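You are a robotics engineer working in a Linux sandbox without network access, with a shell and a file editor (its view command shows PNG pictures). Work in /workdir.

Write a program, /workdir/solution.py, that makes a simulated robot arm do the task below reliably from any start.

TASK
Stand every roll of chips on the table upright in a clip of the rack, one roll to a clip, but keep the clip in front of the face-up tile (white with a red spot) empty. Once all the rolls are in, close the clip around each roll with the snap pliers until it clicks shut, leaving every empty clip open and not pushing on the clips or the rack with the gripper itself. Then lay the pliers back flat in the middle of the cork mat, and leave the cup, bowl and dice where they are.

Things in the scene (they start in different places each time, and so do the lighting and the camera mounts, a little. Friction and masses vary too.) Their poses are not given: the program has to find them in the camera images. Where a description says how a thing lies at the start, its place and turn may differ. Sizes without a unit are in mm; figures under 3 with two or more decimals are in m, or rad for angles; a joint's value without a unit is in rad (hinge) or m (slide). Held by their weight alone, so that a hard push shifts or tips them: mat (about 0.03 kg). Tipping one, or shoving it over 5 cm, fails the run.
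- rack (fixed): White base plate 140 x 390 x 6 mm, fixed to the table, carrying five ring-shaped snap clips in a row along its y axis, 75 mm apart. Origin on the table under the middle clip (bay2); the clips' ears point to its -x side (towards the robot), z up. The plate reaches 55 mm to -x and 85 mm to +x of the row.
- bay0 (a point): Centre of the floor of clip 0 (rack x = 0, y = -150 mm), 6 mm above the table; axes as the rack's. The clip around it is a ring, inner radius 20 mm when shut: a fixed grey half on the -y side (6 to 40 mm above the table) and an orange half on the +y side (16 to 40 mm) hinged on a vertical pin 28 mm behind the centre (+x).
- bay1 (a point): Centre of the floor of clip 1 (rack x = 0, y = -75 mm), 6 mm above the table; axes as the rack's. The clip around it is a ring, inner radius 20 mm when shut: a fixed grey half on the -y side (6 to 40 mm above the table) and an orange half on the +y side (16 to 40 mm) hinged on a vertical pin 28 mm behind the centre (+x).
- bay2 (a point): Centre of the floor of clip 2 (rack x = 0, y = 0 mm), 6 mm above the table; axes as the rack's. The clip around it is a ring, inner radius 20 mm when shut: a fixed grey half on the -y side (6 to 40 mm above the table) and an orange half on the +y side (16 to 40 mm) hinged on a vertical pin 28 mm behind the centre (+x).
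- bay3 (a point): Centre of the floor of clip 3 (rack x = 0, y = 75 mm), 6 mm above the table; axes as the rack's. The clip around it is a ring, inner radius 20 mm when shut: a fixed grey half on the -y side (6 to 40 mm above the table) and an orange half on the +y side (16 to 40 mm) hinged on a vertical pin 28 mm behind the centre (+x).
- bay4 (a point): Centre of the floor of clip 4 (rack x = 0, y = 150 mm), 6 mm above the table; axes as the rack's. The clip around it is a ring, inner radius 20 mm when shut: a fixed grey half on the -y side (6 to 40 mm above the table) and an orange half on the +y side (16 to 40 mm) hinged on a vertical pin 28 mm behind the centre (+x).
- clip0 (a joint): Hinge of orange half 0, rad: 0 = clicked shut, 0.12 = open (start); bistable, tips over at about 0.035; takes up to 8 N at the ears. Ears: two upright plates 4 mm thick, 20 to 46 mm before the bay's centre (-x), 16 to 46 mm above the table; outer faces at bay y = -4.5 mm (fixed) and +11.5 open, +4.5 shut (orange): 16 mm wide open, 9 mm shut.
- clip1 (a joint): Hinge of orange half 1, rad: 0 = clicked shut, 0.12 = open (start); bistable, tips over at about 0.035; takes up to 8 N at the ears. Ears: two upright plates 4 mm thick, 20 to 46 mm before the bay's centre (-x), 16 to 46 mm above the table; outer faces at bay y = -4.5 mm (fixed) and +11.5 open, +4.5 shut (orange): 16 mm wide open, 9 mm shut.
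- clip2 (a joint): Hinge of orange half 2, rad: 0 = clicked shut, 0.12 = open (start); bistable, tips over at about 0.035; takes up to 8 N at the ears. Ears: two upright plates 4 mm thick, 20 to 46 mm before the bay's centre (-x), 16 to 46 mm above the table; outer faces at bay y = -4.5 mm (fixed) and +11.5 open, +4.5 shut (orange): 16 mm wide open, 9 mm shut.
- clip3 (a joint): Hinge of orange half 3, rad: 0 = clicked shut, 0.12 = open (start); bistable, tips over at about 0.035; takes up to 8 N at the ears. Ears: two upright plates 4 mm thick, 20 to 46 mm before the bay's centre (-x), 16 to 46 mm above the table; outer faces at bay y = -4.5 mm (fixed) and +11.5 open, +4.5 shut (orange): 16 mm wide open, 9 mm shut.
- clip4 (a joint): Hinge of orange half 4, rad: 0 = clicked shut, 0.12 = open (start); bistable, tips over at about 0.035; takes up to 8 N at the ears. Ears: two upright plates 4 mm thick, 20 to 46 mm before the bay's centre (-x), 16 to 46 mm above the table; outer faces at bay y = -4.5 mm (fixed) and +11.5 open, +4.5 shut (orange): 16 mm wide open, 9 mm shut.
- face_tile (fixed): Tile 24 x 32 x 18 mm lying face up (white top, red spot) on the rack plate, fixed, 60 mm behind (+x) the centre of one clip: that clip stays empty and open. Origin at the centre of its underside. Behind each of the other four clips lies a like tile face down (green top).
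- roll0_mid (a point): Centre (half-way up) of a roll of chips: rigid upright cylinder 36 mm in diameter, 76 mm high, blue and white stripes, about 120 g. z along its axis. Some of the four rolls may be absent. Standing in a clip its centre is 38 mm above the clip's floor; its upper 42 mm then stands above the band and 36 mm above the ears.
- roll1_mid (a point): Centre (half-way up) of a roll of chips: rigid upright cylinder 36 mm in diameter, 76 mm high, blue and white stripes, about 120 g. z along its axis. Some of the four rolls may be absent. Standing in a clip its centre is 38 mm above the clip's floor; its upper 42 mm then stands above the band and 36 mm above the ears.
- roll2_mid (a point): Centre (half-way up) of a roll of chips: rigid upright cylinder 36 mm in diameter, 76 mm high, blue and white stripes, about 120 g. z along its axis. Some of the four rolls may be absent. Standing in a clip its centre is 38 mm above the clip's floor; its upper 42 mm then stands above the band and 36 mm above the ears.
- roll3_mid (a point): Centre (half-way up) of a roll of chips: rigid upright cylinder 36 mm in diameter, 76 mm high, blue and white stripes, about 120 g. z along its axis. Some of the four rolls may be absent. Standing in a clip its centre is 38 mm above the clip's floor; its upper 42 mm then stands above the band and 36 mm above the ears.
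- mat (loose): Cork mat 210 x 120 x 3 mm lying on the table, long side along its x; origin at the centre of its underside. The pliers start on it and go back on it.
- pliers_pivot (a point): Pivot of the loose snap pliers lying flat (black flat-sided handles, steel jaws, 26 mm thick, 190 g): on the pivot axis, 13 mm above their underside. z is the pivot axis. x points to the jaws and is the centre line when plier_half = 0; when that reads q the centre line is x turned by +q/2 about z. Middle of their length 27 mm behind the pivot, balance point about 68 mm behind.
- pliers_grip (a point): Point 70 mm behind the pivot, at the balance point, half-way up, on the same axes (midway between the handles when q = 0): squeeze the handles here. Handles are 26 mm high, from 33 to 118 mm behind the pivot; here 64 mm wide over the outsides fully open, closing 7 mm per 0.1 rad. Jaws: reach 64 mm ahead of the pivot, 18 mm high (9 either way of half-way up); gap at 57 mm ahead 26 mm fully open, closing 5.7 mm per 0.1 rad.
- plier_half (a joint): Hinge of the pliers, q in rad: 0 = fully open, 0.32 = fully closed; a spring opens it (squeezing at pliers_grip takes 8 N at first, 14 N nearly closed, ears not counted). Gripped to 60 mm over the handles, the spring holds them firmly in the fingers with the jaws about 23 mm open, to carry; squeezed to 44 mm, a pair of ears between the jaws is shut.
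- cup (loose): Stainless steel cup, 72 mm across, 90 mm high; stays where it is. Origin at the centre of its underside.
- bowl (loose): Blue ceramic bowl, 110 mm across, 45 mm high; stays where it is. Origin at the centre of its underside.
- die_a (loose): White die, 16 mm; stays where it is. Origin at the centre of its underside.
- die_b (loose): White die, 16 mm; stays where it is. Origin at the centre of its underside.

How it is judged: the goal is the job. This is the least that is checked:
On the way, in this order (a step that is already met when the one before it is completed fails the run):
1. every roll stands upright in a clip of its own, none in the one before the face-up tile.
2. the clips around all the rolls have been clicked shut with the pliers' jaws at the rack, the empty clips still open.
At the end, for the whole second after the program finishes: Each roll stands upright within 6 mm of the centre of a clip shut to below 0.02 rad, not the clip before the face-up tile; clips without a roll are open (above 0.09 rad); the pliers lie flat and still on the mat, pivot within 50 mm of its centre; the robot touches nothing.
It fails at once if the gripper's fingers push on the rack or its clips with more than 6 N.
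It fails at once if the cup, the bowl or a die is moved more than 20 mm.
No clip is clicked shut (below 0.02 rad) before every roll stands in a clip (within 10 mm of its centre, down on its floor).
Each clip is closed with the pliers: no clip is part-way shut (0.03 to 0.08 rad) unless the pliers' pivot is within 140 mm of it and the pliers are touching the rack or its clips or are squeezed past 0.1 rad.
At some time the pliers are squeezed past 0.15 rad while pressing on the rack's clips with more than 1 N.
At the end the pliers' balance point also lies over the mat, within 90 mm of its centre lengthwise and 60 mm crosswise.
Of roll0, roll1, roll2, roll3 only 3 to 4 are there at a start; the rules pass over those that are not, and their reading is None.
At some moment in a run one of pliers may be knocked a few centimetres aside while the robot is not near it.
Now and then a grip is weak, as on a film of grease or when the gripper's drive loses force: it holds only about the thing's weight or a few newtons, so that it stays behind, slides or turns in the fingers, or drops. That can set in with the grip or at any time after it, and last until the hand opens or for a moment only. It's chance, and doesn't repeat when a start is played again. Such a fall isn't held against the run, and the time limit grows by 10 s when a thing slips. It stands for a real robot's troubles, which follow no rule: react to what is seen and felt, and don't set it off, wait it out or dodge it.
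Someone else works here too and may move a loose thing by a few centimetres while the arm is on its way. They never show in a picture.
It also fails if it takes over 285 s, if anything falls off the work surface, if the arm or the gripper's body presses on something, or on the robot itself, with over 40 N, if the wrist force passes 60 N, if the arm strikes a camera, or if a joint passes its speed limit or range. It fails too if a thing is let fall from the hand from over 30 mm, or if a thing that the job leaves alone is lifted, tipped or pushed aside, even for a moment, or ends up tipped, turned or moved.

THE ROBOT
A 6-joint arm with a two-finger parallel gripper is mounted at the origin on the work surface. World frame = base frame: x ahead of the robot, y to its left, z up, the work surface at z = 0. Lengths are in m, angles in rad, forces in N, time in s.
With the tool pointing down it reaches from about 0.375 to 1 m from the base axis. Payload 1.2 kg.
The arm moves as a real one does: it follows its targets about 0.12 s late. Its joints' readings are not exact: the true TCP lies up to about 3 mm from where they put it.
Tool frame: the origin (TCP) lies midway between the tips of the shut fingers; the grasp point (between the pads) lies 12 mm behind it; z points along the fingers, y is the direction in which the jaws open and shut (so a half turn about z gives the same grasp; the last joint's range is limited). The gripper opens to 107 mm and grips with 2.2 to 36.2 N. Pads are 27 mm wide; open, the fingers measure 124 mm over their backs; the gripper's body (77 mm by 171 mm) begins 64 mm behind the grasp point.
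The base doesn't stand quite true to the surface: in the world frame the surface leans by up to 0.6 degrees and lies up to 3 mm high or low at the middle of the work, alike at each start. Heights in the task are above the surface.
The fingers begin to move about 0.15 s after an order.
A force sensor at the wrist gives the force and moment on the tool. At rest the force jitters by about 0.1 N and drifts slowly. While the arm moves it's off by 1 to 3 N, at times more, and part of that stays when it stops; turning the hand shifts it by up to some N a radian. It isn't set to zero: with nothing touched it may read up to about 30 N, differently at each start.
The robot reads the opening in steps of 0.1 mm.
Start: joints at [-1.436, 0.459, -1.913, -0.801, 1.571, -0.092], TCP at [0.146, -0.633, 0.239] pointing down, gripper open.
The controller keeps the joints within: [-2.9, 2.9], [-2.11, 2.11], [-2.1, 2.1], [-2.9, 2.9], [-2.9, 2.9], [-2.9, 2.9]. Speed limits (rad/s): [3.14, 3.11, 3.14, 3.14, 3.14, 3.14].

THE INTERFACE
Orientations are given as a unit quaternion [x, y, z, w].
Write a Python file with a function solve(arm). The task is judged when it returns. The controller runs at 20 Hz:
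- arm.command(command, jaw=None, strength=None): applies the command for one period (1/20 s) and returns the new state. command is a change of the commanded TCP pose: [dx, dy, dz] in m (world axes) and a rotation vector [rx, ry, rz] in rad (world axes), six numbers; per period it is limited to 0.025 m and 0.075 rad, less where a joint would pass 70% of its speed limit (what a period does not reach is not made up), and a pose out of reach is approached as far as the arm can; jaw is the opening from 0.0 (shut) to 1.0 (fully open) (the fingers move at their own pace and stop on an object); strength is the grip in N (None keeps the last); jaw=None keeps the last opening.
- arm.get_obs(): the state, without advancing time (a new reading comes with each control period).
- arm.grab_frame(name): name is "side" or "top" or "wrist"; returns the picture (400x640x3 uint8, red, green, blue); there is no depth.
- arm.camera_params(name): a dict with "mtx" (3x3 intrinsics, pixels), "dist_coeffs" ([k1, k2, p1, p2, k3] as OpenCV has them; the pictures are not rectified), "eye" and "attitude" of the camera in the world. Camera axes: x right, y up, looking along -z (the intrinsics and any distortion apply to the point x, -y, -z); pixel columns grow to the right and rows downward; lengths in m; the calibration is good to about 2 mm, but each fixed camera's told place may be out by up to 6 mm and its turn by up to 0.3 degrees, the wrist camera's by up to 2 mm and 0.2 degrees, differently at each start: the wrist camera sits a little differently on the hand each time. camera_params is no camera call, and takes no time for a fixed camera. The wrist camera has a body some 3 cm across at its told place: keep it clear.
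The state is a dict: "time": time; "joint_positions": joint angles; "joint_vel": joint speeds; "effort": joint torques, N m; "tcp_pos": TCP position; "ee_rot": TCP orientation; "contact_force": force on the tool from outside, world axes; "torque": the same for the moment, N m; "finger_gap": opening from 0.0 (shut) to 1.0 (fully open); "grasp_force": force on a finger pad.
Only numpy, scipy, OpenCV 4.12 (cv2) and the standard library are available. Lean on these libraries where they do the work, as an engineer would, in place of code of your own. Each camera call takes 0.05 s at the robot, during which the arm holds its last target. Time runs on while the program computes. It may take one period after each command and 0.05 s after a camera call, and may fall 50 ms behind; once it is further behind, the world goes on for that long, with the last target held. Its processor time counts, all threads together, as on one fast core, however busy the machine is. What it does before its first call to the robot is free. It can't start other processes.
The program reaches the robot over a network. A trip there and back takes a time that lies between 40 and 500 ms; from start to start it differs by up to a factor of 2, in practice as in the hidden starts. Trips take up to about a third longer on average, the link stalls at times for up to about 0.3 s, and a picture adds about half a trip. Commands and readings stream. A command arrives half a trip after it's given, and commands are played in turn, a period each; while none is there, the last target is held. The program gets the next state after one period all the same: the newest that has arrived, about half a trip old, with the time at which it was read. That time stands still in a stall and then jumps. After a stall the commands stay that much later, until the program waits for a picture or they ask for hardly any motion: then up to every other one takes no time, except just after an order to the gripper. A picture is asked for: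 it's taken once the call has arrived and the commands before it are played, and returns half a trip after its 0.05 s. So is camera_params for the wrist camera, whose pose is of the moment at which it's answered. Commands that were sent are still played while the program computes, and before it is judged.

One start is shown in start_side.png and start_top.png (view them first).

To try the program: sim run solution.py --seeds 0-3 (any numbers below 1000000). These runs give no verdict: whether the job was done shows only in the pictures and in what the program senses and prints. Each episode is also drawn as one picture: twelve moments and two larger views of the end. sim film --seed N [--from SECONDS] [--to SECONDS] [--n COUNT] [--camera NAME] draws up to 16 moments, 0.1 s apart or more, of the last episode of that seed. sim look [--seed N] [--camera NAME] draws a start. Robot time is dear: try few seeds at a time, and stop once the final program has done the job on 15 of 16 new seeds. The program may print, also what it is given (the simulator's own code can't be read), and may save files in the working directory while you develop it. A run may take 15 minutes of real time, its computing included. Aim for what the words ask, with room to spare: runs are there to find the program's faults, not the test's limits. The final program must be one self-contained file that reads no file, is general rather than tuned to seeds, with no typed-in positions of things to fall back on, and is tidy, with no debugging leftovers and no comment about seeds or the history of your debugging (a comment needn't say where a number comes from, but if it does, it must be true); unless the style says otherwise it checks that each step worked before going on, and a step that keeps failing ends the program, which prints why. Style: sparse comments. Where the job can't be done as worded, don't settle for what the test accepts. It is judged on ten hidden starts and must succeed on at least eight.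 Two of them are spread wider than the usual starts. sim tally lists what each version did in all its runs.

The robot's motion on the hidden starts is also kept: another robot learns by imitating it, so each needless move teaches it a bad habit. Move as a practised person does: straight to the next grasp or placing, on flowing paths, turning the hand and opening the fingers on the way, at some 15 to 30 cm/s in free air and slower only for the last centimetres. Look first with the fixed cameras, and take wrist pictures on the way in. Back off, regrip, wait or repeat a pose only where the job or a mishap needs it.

View /workdir/start_side.png

View /workdir/start_top.png

```bash
cd /workdir; ls -la; sim --help; sim run --help; sim film --help; sim look --help; nproc; python3 -V
```

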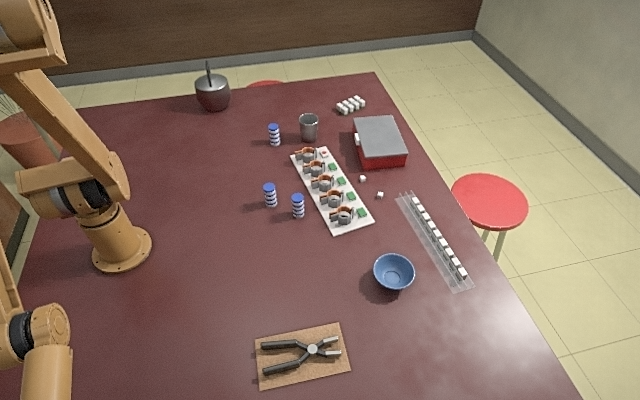

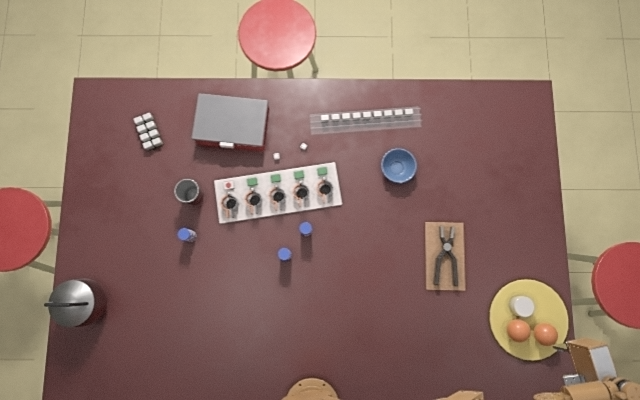

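```text
total 700
drwxr-xr-x  3 agent agent   4096 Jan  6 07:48 .
drwxr-xr-x 23 root  root    4096 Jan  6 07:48 ..
drwxr-xr-x  2 agent agent   4096 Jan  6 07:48 pics
-rw-r--r--  1 agent agent 378110 Jan  1  1970 start_side.png
-rw-r--r--  1 agent agent 321594 Jan  1  1970 start_top.png
usage: sim [-h] {run,look,film,tally} ...

positional arguments:
  {run,look,film,tally}

options:
  -h, --help            show this help message and exit
usage: sim run [-h] [--seeds SEEDS] [--film] program

positional arguments:
  program

options:
  -h, --help     show this help message and exit
  --seeds SEEDS
  --film
usage: sim film [-h] [--seed SEED] [--from START] [--to STOP] [--n N]
                [--camera CAMERA]

options:
  -h, --help       show this help message and exit
  --seed SEED
  --from START
  --to STOP
  --n N
  --camera CAMERA
usage: sim look [-h] [--seed SEED] [--camera CAMERA]

options:
  -h, --help       show this help message and exit
  --seed SEED
  --camera CAMERA
4
Python 3.13.15
```

```bash
cd /workdir; for s in 0 1 2 3 4 5; do sim look --seed $s; done; sim look --seed 0 --camera wrist; ls pics; python3 -c "import cv2,scipy,numpy;print(cv2.__version__,scipy.__version__,numpy.__version__)"; pip list 2>/dev/null
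```

```text
picture: /workdir/pics/look_1.png
picture: /workdir/pics/look_2.png
picture: /workdir/pics/look_3.png
picture: /workdir/pics/look_4.png
picture: /workdir/pics/look_5.png
picture: /workdir/pics/look_6.png
picture: /workdir/pics/look_7.png
look_1.png
look_2.png
look_3.png
look_4.png
look_5.png
look_6.png
look_7.png
4.12.0 1.16.1 2.3.5
```

View /workdir/pics/look_1.png

View /workdir/pics/look_7.png

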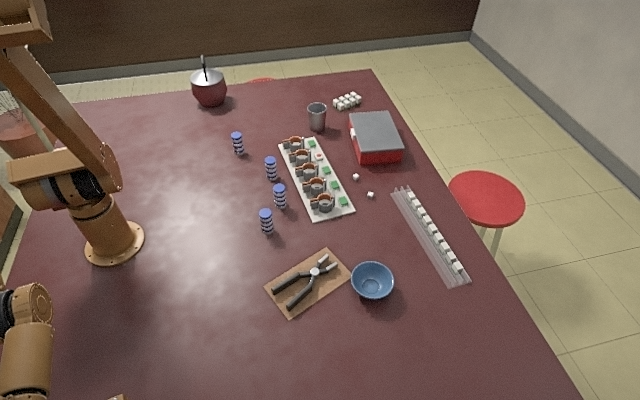

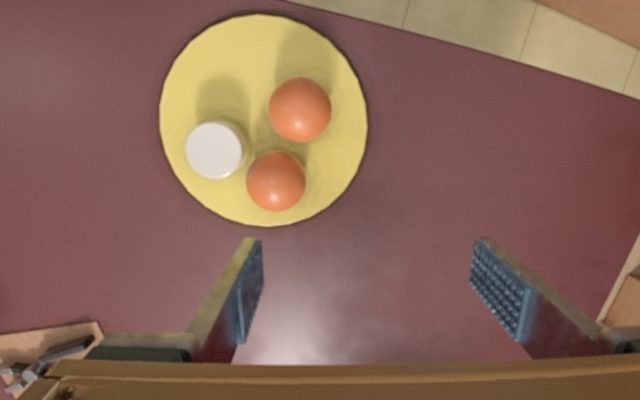

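```bash
cd /workdir; mkdir -p d; cat > probe.py <<'E'
import numpy as np, cv2, pickle, os, time
def solve(arm):
    n=len([f for f in os.listdir('/workdir/d') if f.startswith('s')])
    o=arm.get_obs(); D={'obs':o}
    for c in ('top','side','wrist'):
        D[c]=arm.grab_frame(c); D[c+'_p']=arm.camera_params(c); print(c,arm.get_obs()['time'],D[c+'_p'])
    print(o)
    pickle.dump(D,open('/workdir/d/s%d_%d.pkl'%(n,os.getpid()),'wb'))
E
time sim run probe.py --seeds 0-11; ls d pics
```

```text
seed 0: ran (2.02 s)
  peaks (forces smoothed over 0.04 s; joint_speed as a share of its limit): {'wrist_N': 0.02, 'joint_speed': 0.0}
  printed:
    top 0.1583 {'mtx': array([[455.24514202,   0.        , 317.95393126],
           [  0.        , 455.24514202, 198.56527379],
           [  0.        ,   0.        ,   1.        ]]), 'dist_coeffs': array([-0.00401629,  0.        ,  0.        ,  0.        ,  0.        ]), 'eye': array([ 0.35762404, -0.03905772,  1.42301721]), 'attitude': array([-0.06394225,  0.0597603 ,  0.70716377, -0.70161207])}
    side 0.3583 {'mtx': array([[386.3978256 ,   0.        , 323.68914615],
           [  0.        , 386.3978256 , 202.79794751],
           [  0.        ,   0.        ,   1.        ]]), 'dist_coeffs': array([-0.01021647,  0.        ,  0.        ,  0.        ,  0.        ]), 'eye': array([ 0.41598763, -0.78485452,  0.88471491]), 'attitude': array([ 0.36439985, -0.04469081, -0.10969333,  0.92367898])}
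    wrist 0.6667 {'mtx': array([[337.73765147,   0.        , 324.86021117],
           [  0.        , 337.73765147, 199.55332469],
           [  0.        ,   0.        ,   1.        ]]), 'dist_coeffs': array([-0.0628223,  0.       ,  0.       ,  0.       ,  0.       ]), 'eye': array([ 0.1846665 , -0.7047252 ,  0.39528663]), 'attitude': array([ 0.01609053, -0.14009249,  0.98360563, -0.11240619])}
    {'time': 0.0, 'joint_positions': array([-1.43640615,  0.45851619, -1.91291987, -0.80003769,  1.57080042,
           -0.0924154 ]), 'joint_vel': array([ 6.08814239e-04, -6.78939957e-04, -1.96105782e-03, -1.33317714e-03,
           -1.15208841e-03, -3.74135722e-05]), 'effort': array([-3.34980217e-02, -2.30692328e+01,  9.02521488e+00, -1.95845233e+00,
           -1.37264974e-03,  1.56800326e-03]), 'tcp_pos': array([ 0.14612183, -0.63322572,  0.23839755]), 'ee_rot': array([ 7.82580972e-01, -6.22548738e-01, -2.15855507e-04, -2.09812073e-04]), 'contact_force': array([  8.55192445,  16.58693951, -27.79270035]), 'torque': array([ 0.57683698, -0.02466545,  0.16415017]), 'grasp_force': 0.0, 'finger_gap': 0.9994754589733984}
seed 1: ran (2.02 s)
  peaks (forces smoothed over 0.04 s; joint_speed as a share of its limit): {'wrist_N': 0.02, 'joint_speed': 0.0}
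  printed:
    top 0.15 {'mtx': array([[455.24514202,   0.        , 317.95393126],
           [  0.        , 455.24514202, 198.56527379],
           [  0.        ,   0.        ,   1.        ]]), 'dist_coeffs': array([-0.00401629,  0.        ,  0.        ,  0.        ,  0.        ]), 'eye': array([ 0.34013214, -0.02864648,  1.4441685 ]), 'attitude': array([-0.06809992,  0.06033423,  0.7115427 , -0.69672747])}
    side 0.3583 {'mtx': array([[386.3978256 ,   0.        , 323.68914615],
           [  0.        , 386.3978256 , 202.79794751],
           [  0.        ,   0.        ,   1.        ]]), 'dist_coeffs': array([-0.01021647,  0.        ,  0.        ,  0.        ,  0.        ]), 'eye': array([ 0.41556401, -0.77063623,  0.89924264]), 'attitude': array([ 0.35992137, -0.03740198, -0.12615059,  0.9236578 ])}
    wrist 0.6667 {'mtx': array([[337.73765147,   0.        , 324.86021117],
           [  0.        , 337.73765147, 199.55332469],
           [  0.        ,   0.        ,   1.        ]]), 'dist_coeffs': array([-0.0628223,  0.       ,  0.       ,  0.       ,  0.       ]), 'eye': array([ 0.18466787, -0.70472508,  0.39528804]), 'attitude': array([ 0.01609053, -0.14009249,  0.98360563, -0.11240619])}
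    {'time': 0.0, 'joint_positions': array([-1.43639876,  0.45852296, -1.91293018, -0.80004505,  1.5708025 ,
           -0.09239585]), 'joint_vel': array([-3.81320611e-04,  1.90360572e-05, -1.74987913e-03, -7.96858865e-04,
            1.60314781e-03,  1.21190923e-03]), 'effort': array([-3.25953452e-02, -2.30746913e+01,  9.02727510e+00, -1.95783415e+00,
            3.22718851e-03,  3.77931366e-03]), 'tcp_pos': array([ 0.14612647, -0.63322099,  0.23838999]), 'ee_rot': array([ 7.82577186e-01, -6.22553496e-01, -2.18645565e-04, -2.13928199e-04]), 'contact_force': array([  2.51155007, -15.70576518,  -7.16383537]), 'torque': array([ 0.05061503, -0.0122401 ,  0.06396702]), 'grasp_force': 0.0, 'finger_gap': 0.9994754589733984}
seed 2: ran (1.87 s)
  peaks (forces smoothed over 0.04 s; joint_speed as a share of its limit): {'wrist_N': 0.02, 'joint_speed': 0.0}
  printed:
    top 0.1333 {'mtx': array([[455.24514202,   0.        , 317.95393126],
           [  0.        , 455.24514202, 198.56527379],
           [  0.        ,   0.        ,   1.        ]]), 'dist_coeffs': array([-0.00401629,  0.        ,  0.        ,  0.        ,  0.        ]), 'eye': array([ 0.35156512, -0.01173222,  1.44959969]), 'attitude': array([ 0.05816599, -0.06816621, -0.69867292,  0.70980718])}
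    side 0.2917 {'mtx': array([[386.3978256 ,   0.        , 323.68914615],
           [  0.        , 386.3978256 , 202.79794751],
           [  0.        ,   0.        ,   1.        ]]), 'dist_coeffs': array([-0.01021647,  0.        ,  0.        ,  0.        ,  0.        ]), 'eye': array([ 0.41185201, -0.7668714 ,  0.92103118]), 'attitude': array([ 0.34842813, -0.04905436, -0.11991739,  0.92833794])}
    wrist 0.5333 {'mtx': array([[337.73765147,   0.        , 324.86021117],
           [  0.        , 337.73765147, 199.55332469],
           [  0.        ,   0.        ,   1.        ]]), 'dist_coeffs': array([-0.0628223,  0.       ,  0.       ,  0.       ,  0.       ]), 'eye': array([ 0.18467106, -0.70472209,  0.39528862]), 'attitude': array([ 0.01609033, -0.14009265,  0.98360559, -0.11240638])}
    {'time': 0.0, 'joint_positions': array([-1.43638881,  0.45852321, -1.91292542, -0.80003838,  1.57079446,
           -0.09238992]), 'joint_vel': array([-0.00055987, -0.00087492,  0.00038331, -0.00022067,  0.00090937,
           -0.00109024]), 'effort': array([-3.34830679e-02, -2.30783605e+01,  9.02505221e+00, -1.95853532e+00,
           -9.94941313e-04, -3.09550976e-03]), 'tcp_pos': array([ 0.14613116, -0.63322064,  0.23839079]), 'ee_rot': array([ 7.82578437e-01, -6.22551922e-01, -2.22212489e-04, -2.11774002e-04]), 'contact_force': array([ -0.63806297,  -6.07288678, -23.82245584]), 'torque': array([ 0.09510534, -0.36544457,  0.09251774]), 'grasp_force': 0.0, 'finger_gap': 0.9994754589733984}
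seed 3: ran (1.94 s)
  peaks (forces smoothed over 0.04 s; joint_speed as a share of its limit): {'wrist_N': 0.02, 'joint_speed': 0.0}
  printed:
    top 0.1417 {'mtx': array([[455.24514202,   0.        , 317.95393126],
           [  0.        , 455.24514202, 198.56527379],
           [  0.        ,   0.        ,   1.        ]]), 'dist_coeffs': array([-0.00401629,  0.        ,  0.        ,  0.        ,  0.        ]), 'eye': array([ 0.36459541, -0.02853691,  1.4503729 ]), 'attitude': array([ 0.05905336, -0.04937616, -0.6971256 ,  0.71280473])}
    side 0.325 {'mtx': array([[386.3978256 ,   0.        , 323.68914615],
           [  0.        , 386.3978256 , 202.79794751],
           [  0.        ,   0.        ,   1.        ]]), 'dist_coeffs': array([-0.01021647,  0.        ,  0.        ,  0.        ,  0.        ]), 'eye': array([ 0.3955346 , -0.76100624,  0.88560644]), 'attitude': array([ 0.35869614, -0.04848232, -0.11669955,  0.92486094])}
    wrist 0.6 {'mtx': array([[337.73765147,   0.        , 324.86021117],
           [  0.        , 337.73765147, 199.55332469],
           [  0.        ,   0.        ,   1.        ]]), 'dist_coeffs': array([-0.0628223,  0.       ,  0.       ,  0.       ,  0.       ]), 'eye': array([ 0.18466791, -0.70472455,  0.3952876 ]), 'attitude': array([ 0.0160904 , -0.14009256,  0.98360563, -0.11240614])}
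    {'time': 0.0, 'joint_positions': array([-1.43639598,  0.45852188, -1.9129328 , -0.80003922,  1.57081245,
           -0.09239975]), 'joint_vel': array([-7.95671554e-04,  4.82029322e-04, -3.70505473e-04,  6.43524954e-05,
           -2.41069879e-04, -7.53994722e-04]), 'effort': array([-3.69670317e-02, -2.30845253e+01,  9.02411443e+00, -1.95386528e+00,
            9.69348448e-04, -6.93984388e-04]), 'tcp_pos': array([ 0.14613004, -0.63321779,  0.2383887 ]), 'ee_rot': array([ 7.82579262e-01, -6.22550884e-01, -2.17866211e-04, -2.20072808e-04]), 'contact_force': array([ 7.79658176, -0.0866479 ,  0.62009177]), 'torque': array([-0.0164588 , -0.09837474,  0.07180179]), 'grasp_force': 0.0, 'finger_gap': 0.9994754589733984}
seed 4: ran (1.87 s)
  peaks (forces smoothed over 0.04 s; joint_speed as a share of its limit): {'wrist_N': 0.02, 'joint_speed': 0.0}
  printed:
    top 0.1333 {'mtx': array([[455.24514202,   0.        , 317.95393126],
           [  0.        , 455.24514202, 198.56527379],
           [  0.        ,   0.        ,   1.        ]]), 'dist_coeffs': array([-0.00401629,  0.        ,  0.        ,  0.        ,  0.        ]), 'eye': array([ 0.34119044, -0.0417749 ,  1.44745642]), 'attitude': array([ 0.07150873, -0.05788044, -0.70053058,  0.70766748])}
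    side 0.3 {'mtx': array([[386.3978256 ,   0.        , 323.68914615],
           [  0.        , 386.3978256 , 202.79794751],
           [  0.        ,   0.        ,   1.        ]]), 'dist_coeffs': array([-0.01021647,  0.        ,  0.        ,  0.        ,  0.        ]), 'eye': array([ 0.43120686, -0.79788967,  0.9135671 ]), 'attitude': array([ 0.35966699, -0.03274723, -0.08749761,  0.92839186])}
    wrist 0.5417 {'mtx': array([[337.73765147,   0.        , 324.86021117],
           [  0.        , 337.73765147, 199.55332469],
           [  0.        ,   0.        ,   1.        ]]), 'dist_coeffs': array([-0.0628223,  0.       ,  0.       ,  0.       ,  0.       ]), 'eye': array([ 0.18466744, -0.70472586,  0.39528817]), 'attitude': array([ 0.0160903 , -0.14009251,  0.98360563, -0.11240621])}
    {'time': 0.0, 'joint_positions': array([-1.43639702,  0.45852327, -1.91292751, -0.8000333 ,  1.57080405,
           -0.09240025]), 'joint_vel': array([-0.00026366,  0.00010569, -0.00093446, -0.00137639, -0.00061907,
            0.00030318]), 'effort': array([-3.42090115e-02, -2.30815903e+01,  9.02409579e+00, -1.95688458e+00,
           -4.71761325e-03, -2.37491491e-03]), 'tcp_pos': array([ 0.14612774, -0.63321944,  0.2383891 ]), 'ee_rot': array([ 7.82579096e-01, -6.22551092e-01, -2.21504150e-04, -2.17737878e-04]), 'contact_force': array([-19.34122311,  -1.56735655,  -5.87934494]), 'torque': array([-0.09146565,  0.53373998,  0.17961282]), 'grasp_force': 0.0, 'finger_gap': 0.9994754589733984}
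seed 5: ran (2.02 s)
  peaks (forces smoothed over 0.04 s; joint_speed as a share of its limit): {'wrist_N': 0.02, 'joint_speed': 0.0}
  printed:
    top 0.1583 {'mtx': array([[455.24514202,   0.        , 317.95393126],
           [  0.        , 455.24514202, 198.56527379],
           [  0.        ,   0.        ,   1.        ]]), 'dist_coeffs': array([-0.00401629,  0.        ,  0.        ,  0.        ,  0.        ]), 'eye': array([ 0.35007948, -0.01673539,  1.43531435]), 'attitude': array([-0.05825641,  0.06310999,  0.70995866, -0.69898642])}
    side 0.3583 {'mtx': array([[386.3978256 ,   0.        , 323.68914615],
           [  0.        , 386.3978256 , 202.79794751],
           [  0.        ,   0.        ,   1.        ]]), 'dist_coeffs': array([-0.01021647,  0.        ,  0.        ,  0.        ,  0.        ]), 'eye': array([ 0.39859277, -0.77398879,  0.9046736 ]), 'attitude': array([ 0.36521603, -0.04060426, -0.12986485,  0.92092544])}
    wrist 0.6667 {'mtx': array([[337.73765147,   0.        , 324.86021117],
           [  0.        , 337.73765147, 199.55332469],
           [  0.        ,   0.        ,   1.        ]]), 'dist_coeffs': array([-0.0628223,  0.       ,  0.       ,  0.       ,  0.       ]), 'eye': array([ 0.18467003, -0.70472228,  0.3952881 ]), 'attitude': array([ 0.01609017, -0.1400924 ,  0.98360564, -0.11240623])}
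    {'time': 0.0, 'joint_positions': array([-1.43639542,  0.45851543, -1.91292943, -0.8000505 ,  1.57080545,
           -0.09240954]), 'joint_vel': array([ 2.81889056e-04,  1.27774223e-03, -1.22524892e-03, -2.01521356e-03,
            4.83072128e-04, -5.99259699e-05]), 'effort': array([-3.37972696e-02, -2.30892195e+01,  9.01992646e+00, -1.95496600e+00,
           -5.83483568e-03,  1.84091059e-03]), 'tcp_pos': array([ 0.14612946, -0.63322215,  0.23839601]), 'ee_rot': array([ 7.82582486e-01, -6.22546836e-01, -2.12674966e-04, -2.10246254e-04]), 'contact_force': array([  3.8580899 , -19.53228199,  -3.79657602]), 'torque': array([-1.32763859, -0.1381627 , -0.65180994]), 'grasp_force': 0.0, 'finger_gap': 0.9994754589733984}
seed 6: ran (2.08 s)
  peaks (forces smoothed over 0.04 s; joint_speed as a share of its limit): {'wrist_N': 0.02, 'joint_speed': 0.0}
  printed:
    top 0.1667 {'mtx': array([[455.24514202,   0.        , 317.95393126],
           [  0.        , 455.24514202, 198.56527379],
           [  0.        ,   0.        ,   1.        ]]), 'dist_coeffs': array([-0.00401629,  0.        ,  0.        ,  0.        ,  0.        ]), 'eye': array([ 0.37724763, -0.04275078,  1.4375063 ]), 'attitude': array([ 0.05897833, -0.05558741, -0.70042819,  0.70910645])}
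    side 0.3833 {'mtx': array([[386.3978256 ,   0.        , 323.68914615],
           [  0.        , 386.3978256 , 202.79794751],
           [  0.        ,   0.        ,   1.        ]]), 'dist_coeffs': array([-0.01021647,  0.        ,  0.        ,  0.        ,  0.        ]), 'eye': array([ 0.41614851, -0.78439382,  0.89798022]), 'attitude': array([ 0.36499794, -0.04658421, -0.0901974 ,  0.9254571 ])}
    wrist 0.725 {'mtx': array([[337.73765147,   0.        , 324.86021117],
           [  0.        , 337.73765147, 199.55332469],
           [  0.        ,   0.        ,   1.        ]]), 'dist_coeffs': array([-0.0628223,  0.       ,  0.       ,  0.       ,  0.       ]), 'eye': array([ 0.18466777, -0.70472517,  0.39528808]), 'attitude': array([ 0.0160904 , -0.14009243,  0.98360565, -0.11240609])}
    {'time': 0.0, 'joint_positions': array([-1.43640681,  0.45851422, -1.9129297 , -0.80004239,  1.570792  ,
           -0.0923912 ]), 'joint_vel': array([-0.00088121,  0.0010011 , -0.00042172, -0.00148944, -0.00041692,
            0.00041   ]), 'effort': array([-3.55034013e-02, -2.30820296e+01,  9.02477680e+00, -1.95298370e+00,
            2.98882739e-03,  1.76430897e-03]), 'tcp_pos': array([ 0.14611909, -0.63322235,  0.23839544]), 'ee_rot': array([ 7.82573231e-01, -6.22558468e-01, -2.19910343e-04, -2.07868961e-04]), 'contact_force': array([-8.72035206, 22.02542161,  2.46424259]), 'torque': array([ 0.68831001,  0.32592836, -0.56871447]), 'grasp_force': 0.0, 'finger_gap': 0.9994754589733984}
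seed 7: ran (2.07 s)
  peaks (forces smoothed over 0.04 s; joint_speed as a share of its limit): {'wrist_N': 0.02, 'joint_speed': 0.0}
  printed:
    top 0.1667 {'mtx': array([[455.24514202,   0.        , 317.95393126],
           [  0.        , 455.24514202, 198.56527379],
           [  0.        ,   0.        ,   1.        ]]), 'dist_coeffs': array([-0.00401629,  0.        ,  0.        ,  0.        ,  0.        ]), 'eye': array([ 0.33691771, -0.03795113,  1.42811531]), 'attitude': array([ 0.07254285, -0.05918907, -0.69409693,  0.71376722])}
    side 0.3833 {'mtx': array([[386.3978256 ,   0.        , 323.68914615],
           [  0.        , 386.3978256 , 202.79794751],
           [  0.        ,   0.        ,   1.        ]]), 'dist_coeffs': array([-0.01021647,  0.        ,  0.        ,  0.        ,  0.        ]), 'eye': array([ 0.39756043, -0.78927003,  0.90512977]), 'attitude': array([ 0.36255929, -0.03584462, -0.12222534,  0.92321552])}
    wrist 0.7167 {'mtx': array([[337.73765147,   0.        , 324.86021117],
           [  0.        , 337.73765147, 199.55332469],
           [  0.        ,   0.        ,   1.        ]]), 'dist_coeffs': array([-0.0628223,  0.       ,  0.       ,  0.       ,  0.       ]), 'eye': array([ 0.18466866, -0.70472646,  0.3952899 ]), 'attitude': array([ 0.0160903 , -0.1400924 ,  0.98360562, -0.11240639])}
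    {'time': 0.0, 'joint_positions': array([-1.4364041 ,  0.45852352, -1.91293127, -0.80005333,  1.5708041 ,
           -0.09240715]), 'joint_vel': array([-0.00067814, -0.00017928, -0.00045155, -0.00060832,  0.00122903,
           -0.00086506]), 'effort': array([-3.43170981e-02, -2.30773365e+01,  9.02140287e+00, -1.94901392e+00,
           -4.18449688e-03, -5.88593353e-03]), 'tcp_pos': array([ 0.1461236 , -0.63322297,  0.23839044]), 'ee_rot': array([ 7.82579037e-01, -6.22551170e-01, -2.15699615e-04, -2.12216358e-04]), 'contact_force': array([  4.61956614, -15.47771245,   1.73172773]), 'torque': array([-0.35729275, -0.1289749 , -0.14088041]), 'grasp_force': 0.0, 'finger_gap': 0.9994754589733984}
seed 8: ran (1.83 s)
  peaks (forces smoothed over 0.04 s; joint_speed as a share of its limit): {'wrist_N': 0.02, 'joint_speed': 0.0}
  printed:
    top 0.125 {'mtx': array([[455.24514202,   0.        , 317.95393126],
           [  0.        , 455.24514202, 198.56527379],
           [  0.        ,   0.        ,   1.        ]]), 'dist_coeffs': array([-0.00401629,  0.        ,  0.        ,  0.        ,  0.        ]), 'eye': array([ 0.37208227, -0.02015123,  1.44008748]), 'attitude': array([ 0.05175339, -0.06237407, -0.69623633,  0.71322229])}
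    side 0.275 {'mtx': array([[386.3978256 ,   0.        , 323.68914615],
           [  0.        , 386.3978256 , 202.79794751],
           [  0.        ,   0.        ,   1.        ]]), 'dist_coeffs': array([-0.01021647,  0.        ,  0.        ,  0.        ,  0.        ]), 'eye': array([ 0.43060929, -0.7834973 ,  0.92332014]), 'attitude': array([ 0.35906491, -0.03832095, -0.10477965,  0.92662027])}
    wrist 0.5 {'mtx': array([[337.73765147,   0.        , 324.86021117],
           [  0.        , 337.73765147, 199.55332469],
           [  0.        ,   0.        ,   1.        ]]), 'dist_coeffs': array([-0.0628223,  0.       ,  0.       ,  0.       ,  0.       ]), 'eye': array([ 0.18467138, -0.70472229,  0.39528894]), 'attitude': array([ 0.01609036, -0.14009293,  0.98360555, -0.11240639])}
    {'time': 0.0, 'joint_positions': array([-1.43639829,  0.45851844, -1.91294287, -0.80003422,  1.57080917,
           -0.09238889]), 'joint_vel': array([-6.02060810e-04,  2.30508910e-04, -4.59252473e-04, -7.17794278e-04,
            7.05579907e-05,  3.11890455e-04]), 'effort': array([-3.49427551e-02, -2.30853772e+01,  9.01793865e+00, -1.94914036e+00,
           -5.23316914e-03, -1.56016061e-03]), 'tcp_pos': array([ 0.14612707, -0.63321234,  0.23838595]), 'ee_rot': array([ 7.82575160e-01, -6.22556038e-01, -2.23199151e-04, -2.22911068e-04]), 'contact_force': array([-0.30554618,  0.88793685, 13.94628978]), 'torque': array([ 0.21368402, -0.08990876,  0.01335425]), 'grasp_force': 0.0, 'finger_gap': 0.9994754589733984}
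seed 9: ran (1.92 s)
  peaks (forces smoothed over 0.04 s; joint_speed as a share of its limit): {'wrist_N': 0.02, 'joint_speed': 0.0}
  printed:
    top 0.1333 {'mtx': array([[455.24514202,   0.        , 317.95393126],
           [  0.        , 455.24514202, 198.56527379],
           [  0.        ,   0.        ,   1.        ]]), 'dist_coeffs': array([-0.00401629,  0.        ,  0.        ,  0.        ,  0.        ]), 'eye': array([ 0.3505012 , -0.02937791,  1.4488481 ]), 'attitude': array([-0.0664838 ,  0.06240619,  0.71380092, -0.69438722])}
    side 0.3167 {'mtx': array([[386.3978256 ,   0.        , 323.68914615],
           [  0.        , 386.3978256 , 202.79794751],
           [  0.        ,   0.        ,   1.        ]]), 'dist_coeffs': array([-0.01021647,  0.        ,  0.        ,  0.        ,  0.        ]), 'eye': array([ 0.42911623, -0.7684973 ,  0.9075018 ]), 'attitude': array([ 0.3577825 , -0.04443349, -0.09916191,  0.92746119])}
    wrist 0.5833 {'mtx': array([[337.73765147,   0.        , 324.86021117],
           [  0.        , 337.73765147, 199.55332469],
           [  0.        ,   0.        ,   1.        ]]), 'dist_coeffs': array([-0.0628223,  0.       ,  0.       ,  0.       ,  0.       ]), 'eye': array([ 0.18466916, -0.70472213,  0.39528675]), 'attitude': array([ 0.01609025, -0.1400924 ,  0.98360562, -0.1124064 ])}
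    {'time': 0.0, 'joint_positions': array([-1.43638939,  0.45851253, -1.91291794, -0.80002519,  1.57079237,
           -0.09239484]), 'joint_vel': array([-0.00112993, -0.0006865 , -0.00094894, -0.00082725,  0.00028656,
           -0.00072188]), 'effort': array([-3.69520743e-02, -2.30793166e+01,  9.02520719e+00, -1.96062206e+00,
           -5.08502070e-03,  5.36060020e-03]), 'tcp_pos': array([ 0.14613048, -0.63322184,  0.2383988 ]), 'ee_rot': array([ 7.82579788e-01, -6.22550226e-01, -2.21139837e-04, -2.09300605e-04]), 'contact_force': array([ -8.64070133,  -5.78426584, -12.38058414]), 'torque': array([-0.16522914,  0.04969444,  0.08512984]), 'grasp_force': 0.0, 'finger_gap': 0.9994754589733984}
seed 10: ran (1.95 s)
  peaks (forces smoothed over 0.04 s; joint_speed as a share of its limit): {'wrist_N': 0.02, 'joint_speed': 0.0}
  printed:
    top 0.1333 {'mtx': array([[455.24514202,   0.        , 317.95393126],
           [  0.        , 455.24514202, 198.56527379],
           [  0.        ,   0.        ,   1.        ]]), 'dist_coeffs': array([-0.00401629,  0.        ,  0.        ,  0.        ,  0.        ]), 'eye': array([ 0.37694572, -0.03844217,  1.45435309]), 'attitude': array([ 0.05068365, -0.04992784, -0.69674088,  0.71378605])}
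    side 0.3333 {'mtx': array([[386.3978256 ,   0.        , 323.68914615],
           [  0.        , 386.3978256 , 202.79794751],
           [  0.        ,   0.        ,   1.        ]]), 'dist_coeffs': array([-0.01021647,  0.        ,  0.        ,  0.        ,  0.        ]), 'eye': array([ 0.43307902, -0.76630472,  0.92384643]), 'attitude': array([ 0.35362075, -0.04367587, -0.09505837,  0.92952068])}
    wrist 0.6083 {'mtx': array([[337.73765147,   0.        , 324.86021117],
           [  0.        , 337.73765147, 199.55332469],
           [  0.        ,   0.        ,   1.        ]]), 'dist_coeffs': array([-0.0628223,  0.       ,  0.       ,  0.       ,  0.       ]), 'eye': array([ 0.18466722, -0.70472452,  0.39528681]), 'attitude': array([ 0.0160904 , -0.14009256,  0.98360563, -0.11240614])}
    {'time': 0.0, 'joint_positions': array([-1.43639885,  0.45853065, -1.91292953, -0.80003388,  1.57080616,
           -0.09240587]), 'joint_vel': array([ 3.57385247e-04,  1.90536810e-04,  3.61470779e-04, -1.21975461e-03,
            3.99397920e-04,  3.14657043e-05]), 'effort': array([-3.68294733e-02, -2.30833022e+01,  9.02099317e+00, -1.95315578e+00,
            4.35468510e-03,  7.09568517e-05]), 'tcp_pos': array([ 0.14612689, -0.63321861,  0.23838357]), 'ee_rot': array([ 7.82580273e-01, -6.22549611e-01, -2.23955078e-04, -2.21555816e-04]), 'contact_force': array([ 5.49971296, 28.67471213, 16.71070888]), 'torque': array([-0.30215097,  0.64556782, -0.99402029]), 'grasp_force': 0.0, 'finger_gap': 0.9994754589733984}
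seed 11: ran (1.99 s)
  peaks (forces smoothed over 0.04 s; joint_speed as a share of its limit): {'wrist_N': 0.02, 'joint_speed': 0.0}
  printed:
    top 0.15 {'mtx': array([[455.24514202,   0.        , 317.95393126],
           [  0.        , 455.24514202, 198.56527379],
           [  0.        ,   0.        ,   1.        ]]), 'dist_coeffs': array([-0.00401629,  0.        ,  0.        ,  0.        ,  0.        ]), 'eye': array([ 0.34710079, -0.03686958,  1.45465587]), 'attitude': array([-0.06839645,  0.05468315,  0.70709041, -0.70168001])}
    side 0.35 {'mtx': array([[386.3978256 ,   0.        , 323.68914615],
           [  0.        , 386.3978256 , 202.79794751],
           [  0.        ,   0.        ,   1.        ]]), 'dist_coeffs': array([-0.01021647,  0.        ,  0.        ,  0.        ,  0.        ]), 'eye': array([ 0.42276162, -0.78726254,  0.92724609]), 'attitude': array([ 0.36005702, -0.03364752, -0.0933352 ,  0.92763965])}
    wrist 0.6417 {'mtx': array([[337.73765147,   0.        , 324.86021117],
           [  0.        , 337.73765147, 199.55332469],
           [  0.        ,   0.        ,   1.        ]]), 'dist_coeffs': array([-0.0628223,  0.       ,  0.       ,  0.       ,  0.       ]), 'eye': array([ 0.18467102, -0.70472343,  0.39529011]), 'attitude': array([ 0.01609029, -0.14009245,  0.98360564, -0.11240622])}
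    {'time': 0.0, 'joint_positions': array([-1.43638982,  0.45852045, -1.91293994, -0.80005792,  1.57080634,
           -0.09238966]), 'joint_vel': array([ 0.00048335, -0.00061338, -0.00180558, -0.00194563, -0.00017093,
           -0.00036194]), 'effort': array([-3.72239218e-02, -2.30835199e+01,  9.01846704e+00, -1.94956698e+00,
            6.64422955e-04, -8.89829479e-03]), 'tcp_pos': array([ 0.1461327 , -0.63321768,  0.23838952]), 'ee_rot': array([ 7.82578040e-01, -6.22552423e-01, -2.15292032e-04, -2.13370570e-04]), 'contact_force': array([-12.92534788,   8.2220683 ,  -9.8352158 ]), 'torque': array([ 0.06884944, -0.00885472, -0.08934901]), 'grasp_force': 0.0, 'finger_gap': 0.9994754589733984}
12 run
d:
s0_1229.pkl
s0_1230.pkl
s0_1231.pkl
s0_1234.pkl
s4_1785.pkl
s4_1788.pkl
s4_1791.pkl
s4_1792.pkl
s8_2320.pkl
s8_2344.pkl
s8_2347.pkl
s8_2350.pkl

pics:
look_1.png
look_2.png
look_3.png
look_4.png
look_5.png
look_6.png
look_7.png

real	0m10.738s
user	0m0.027s
sys	0m0.013s
```

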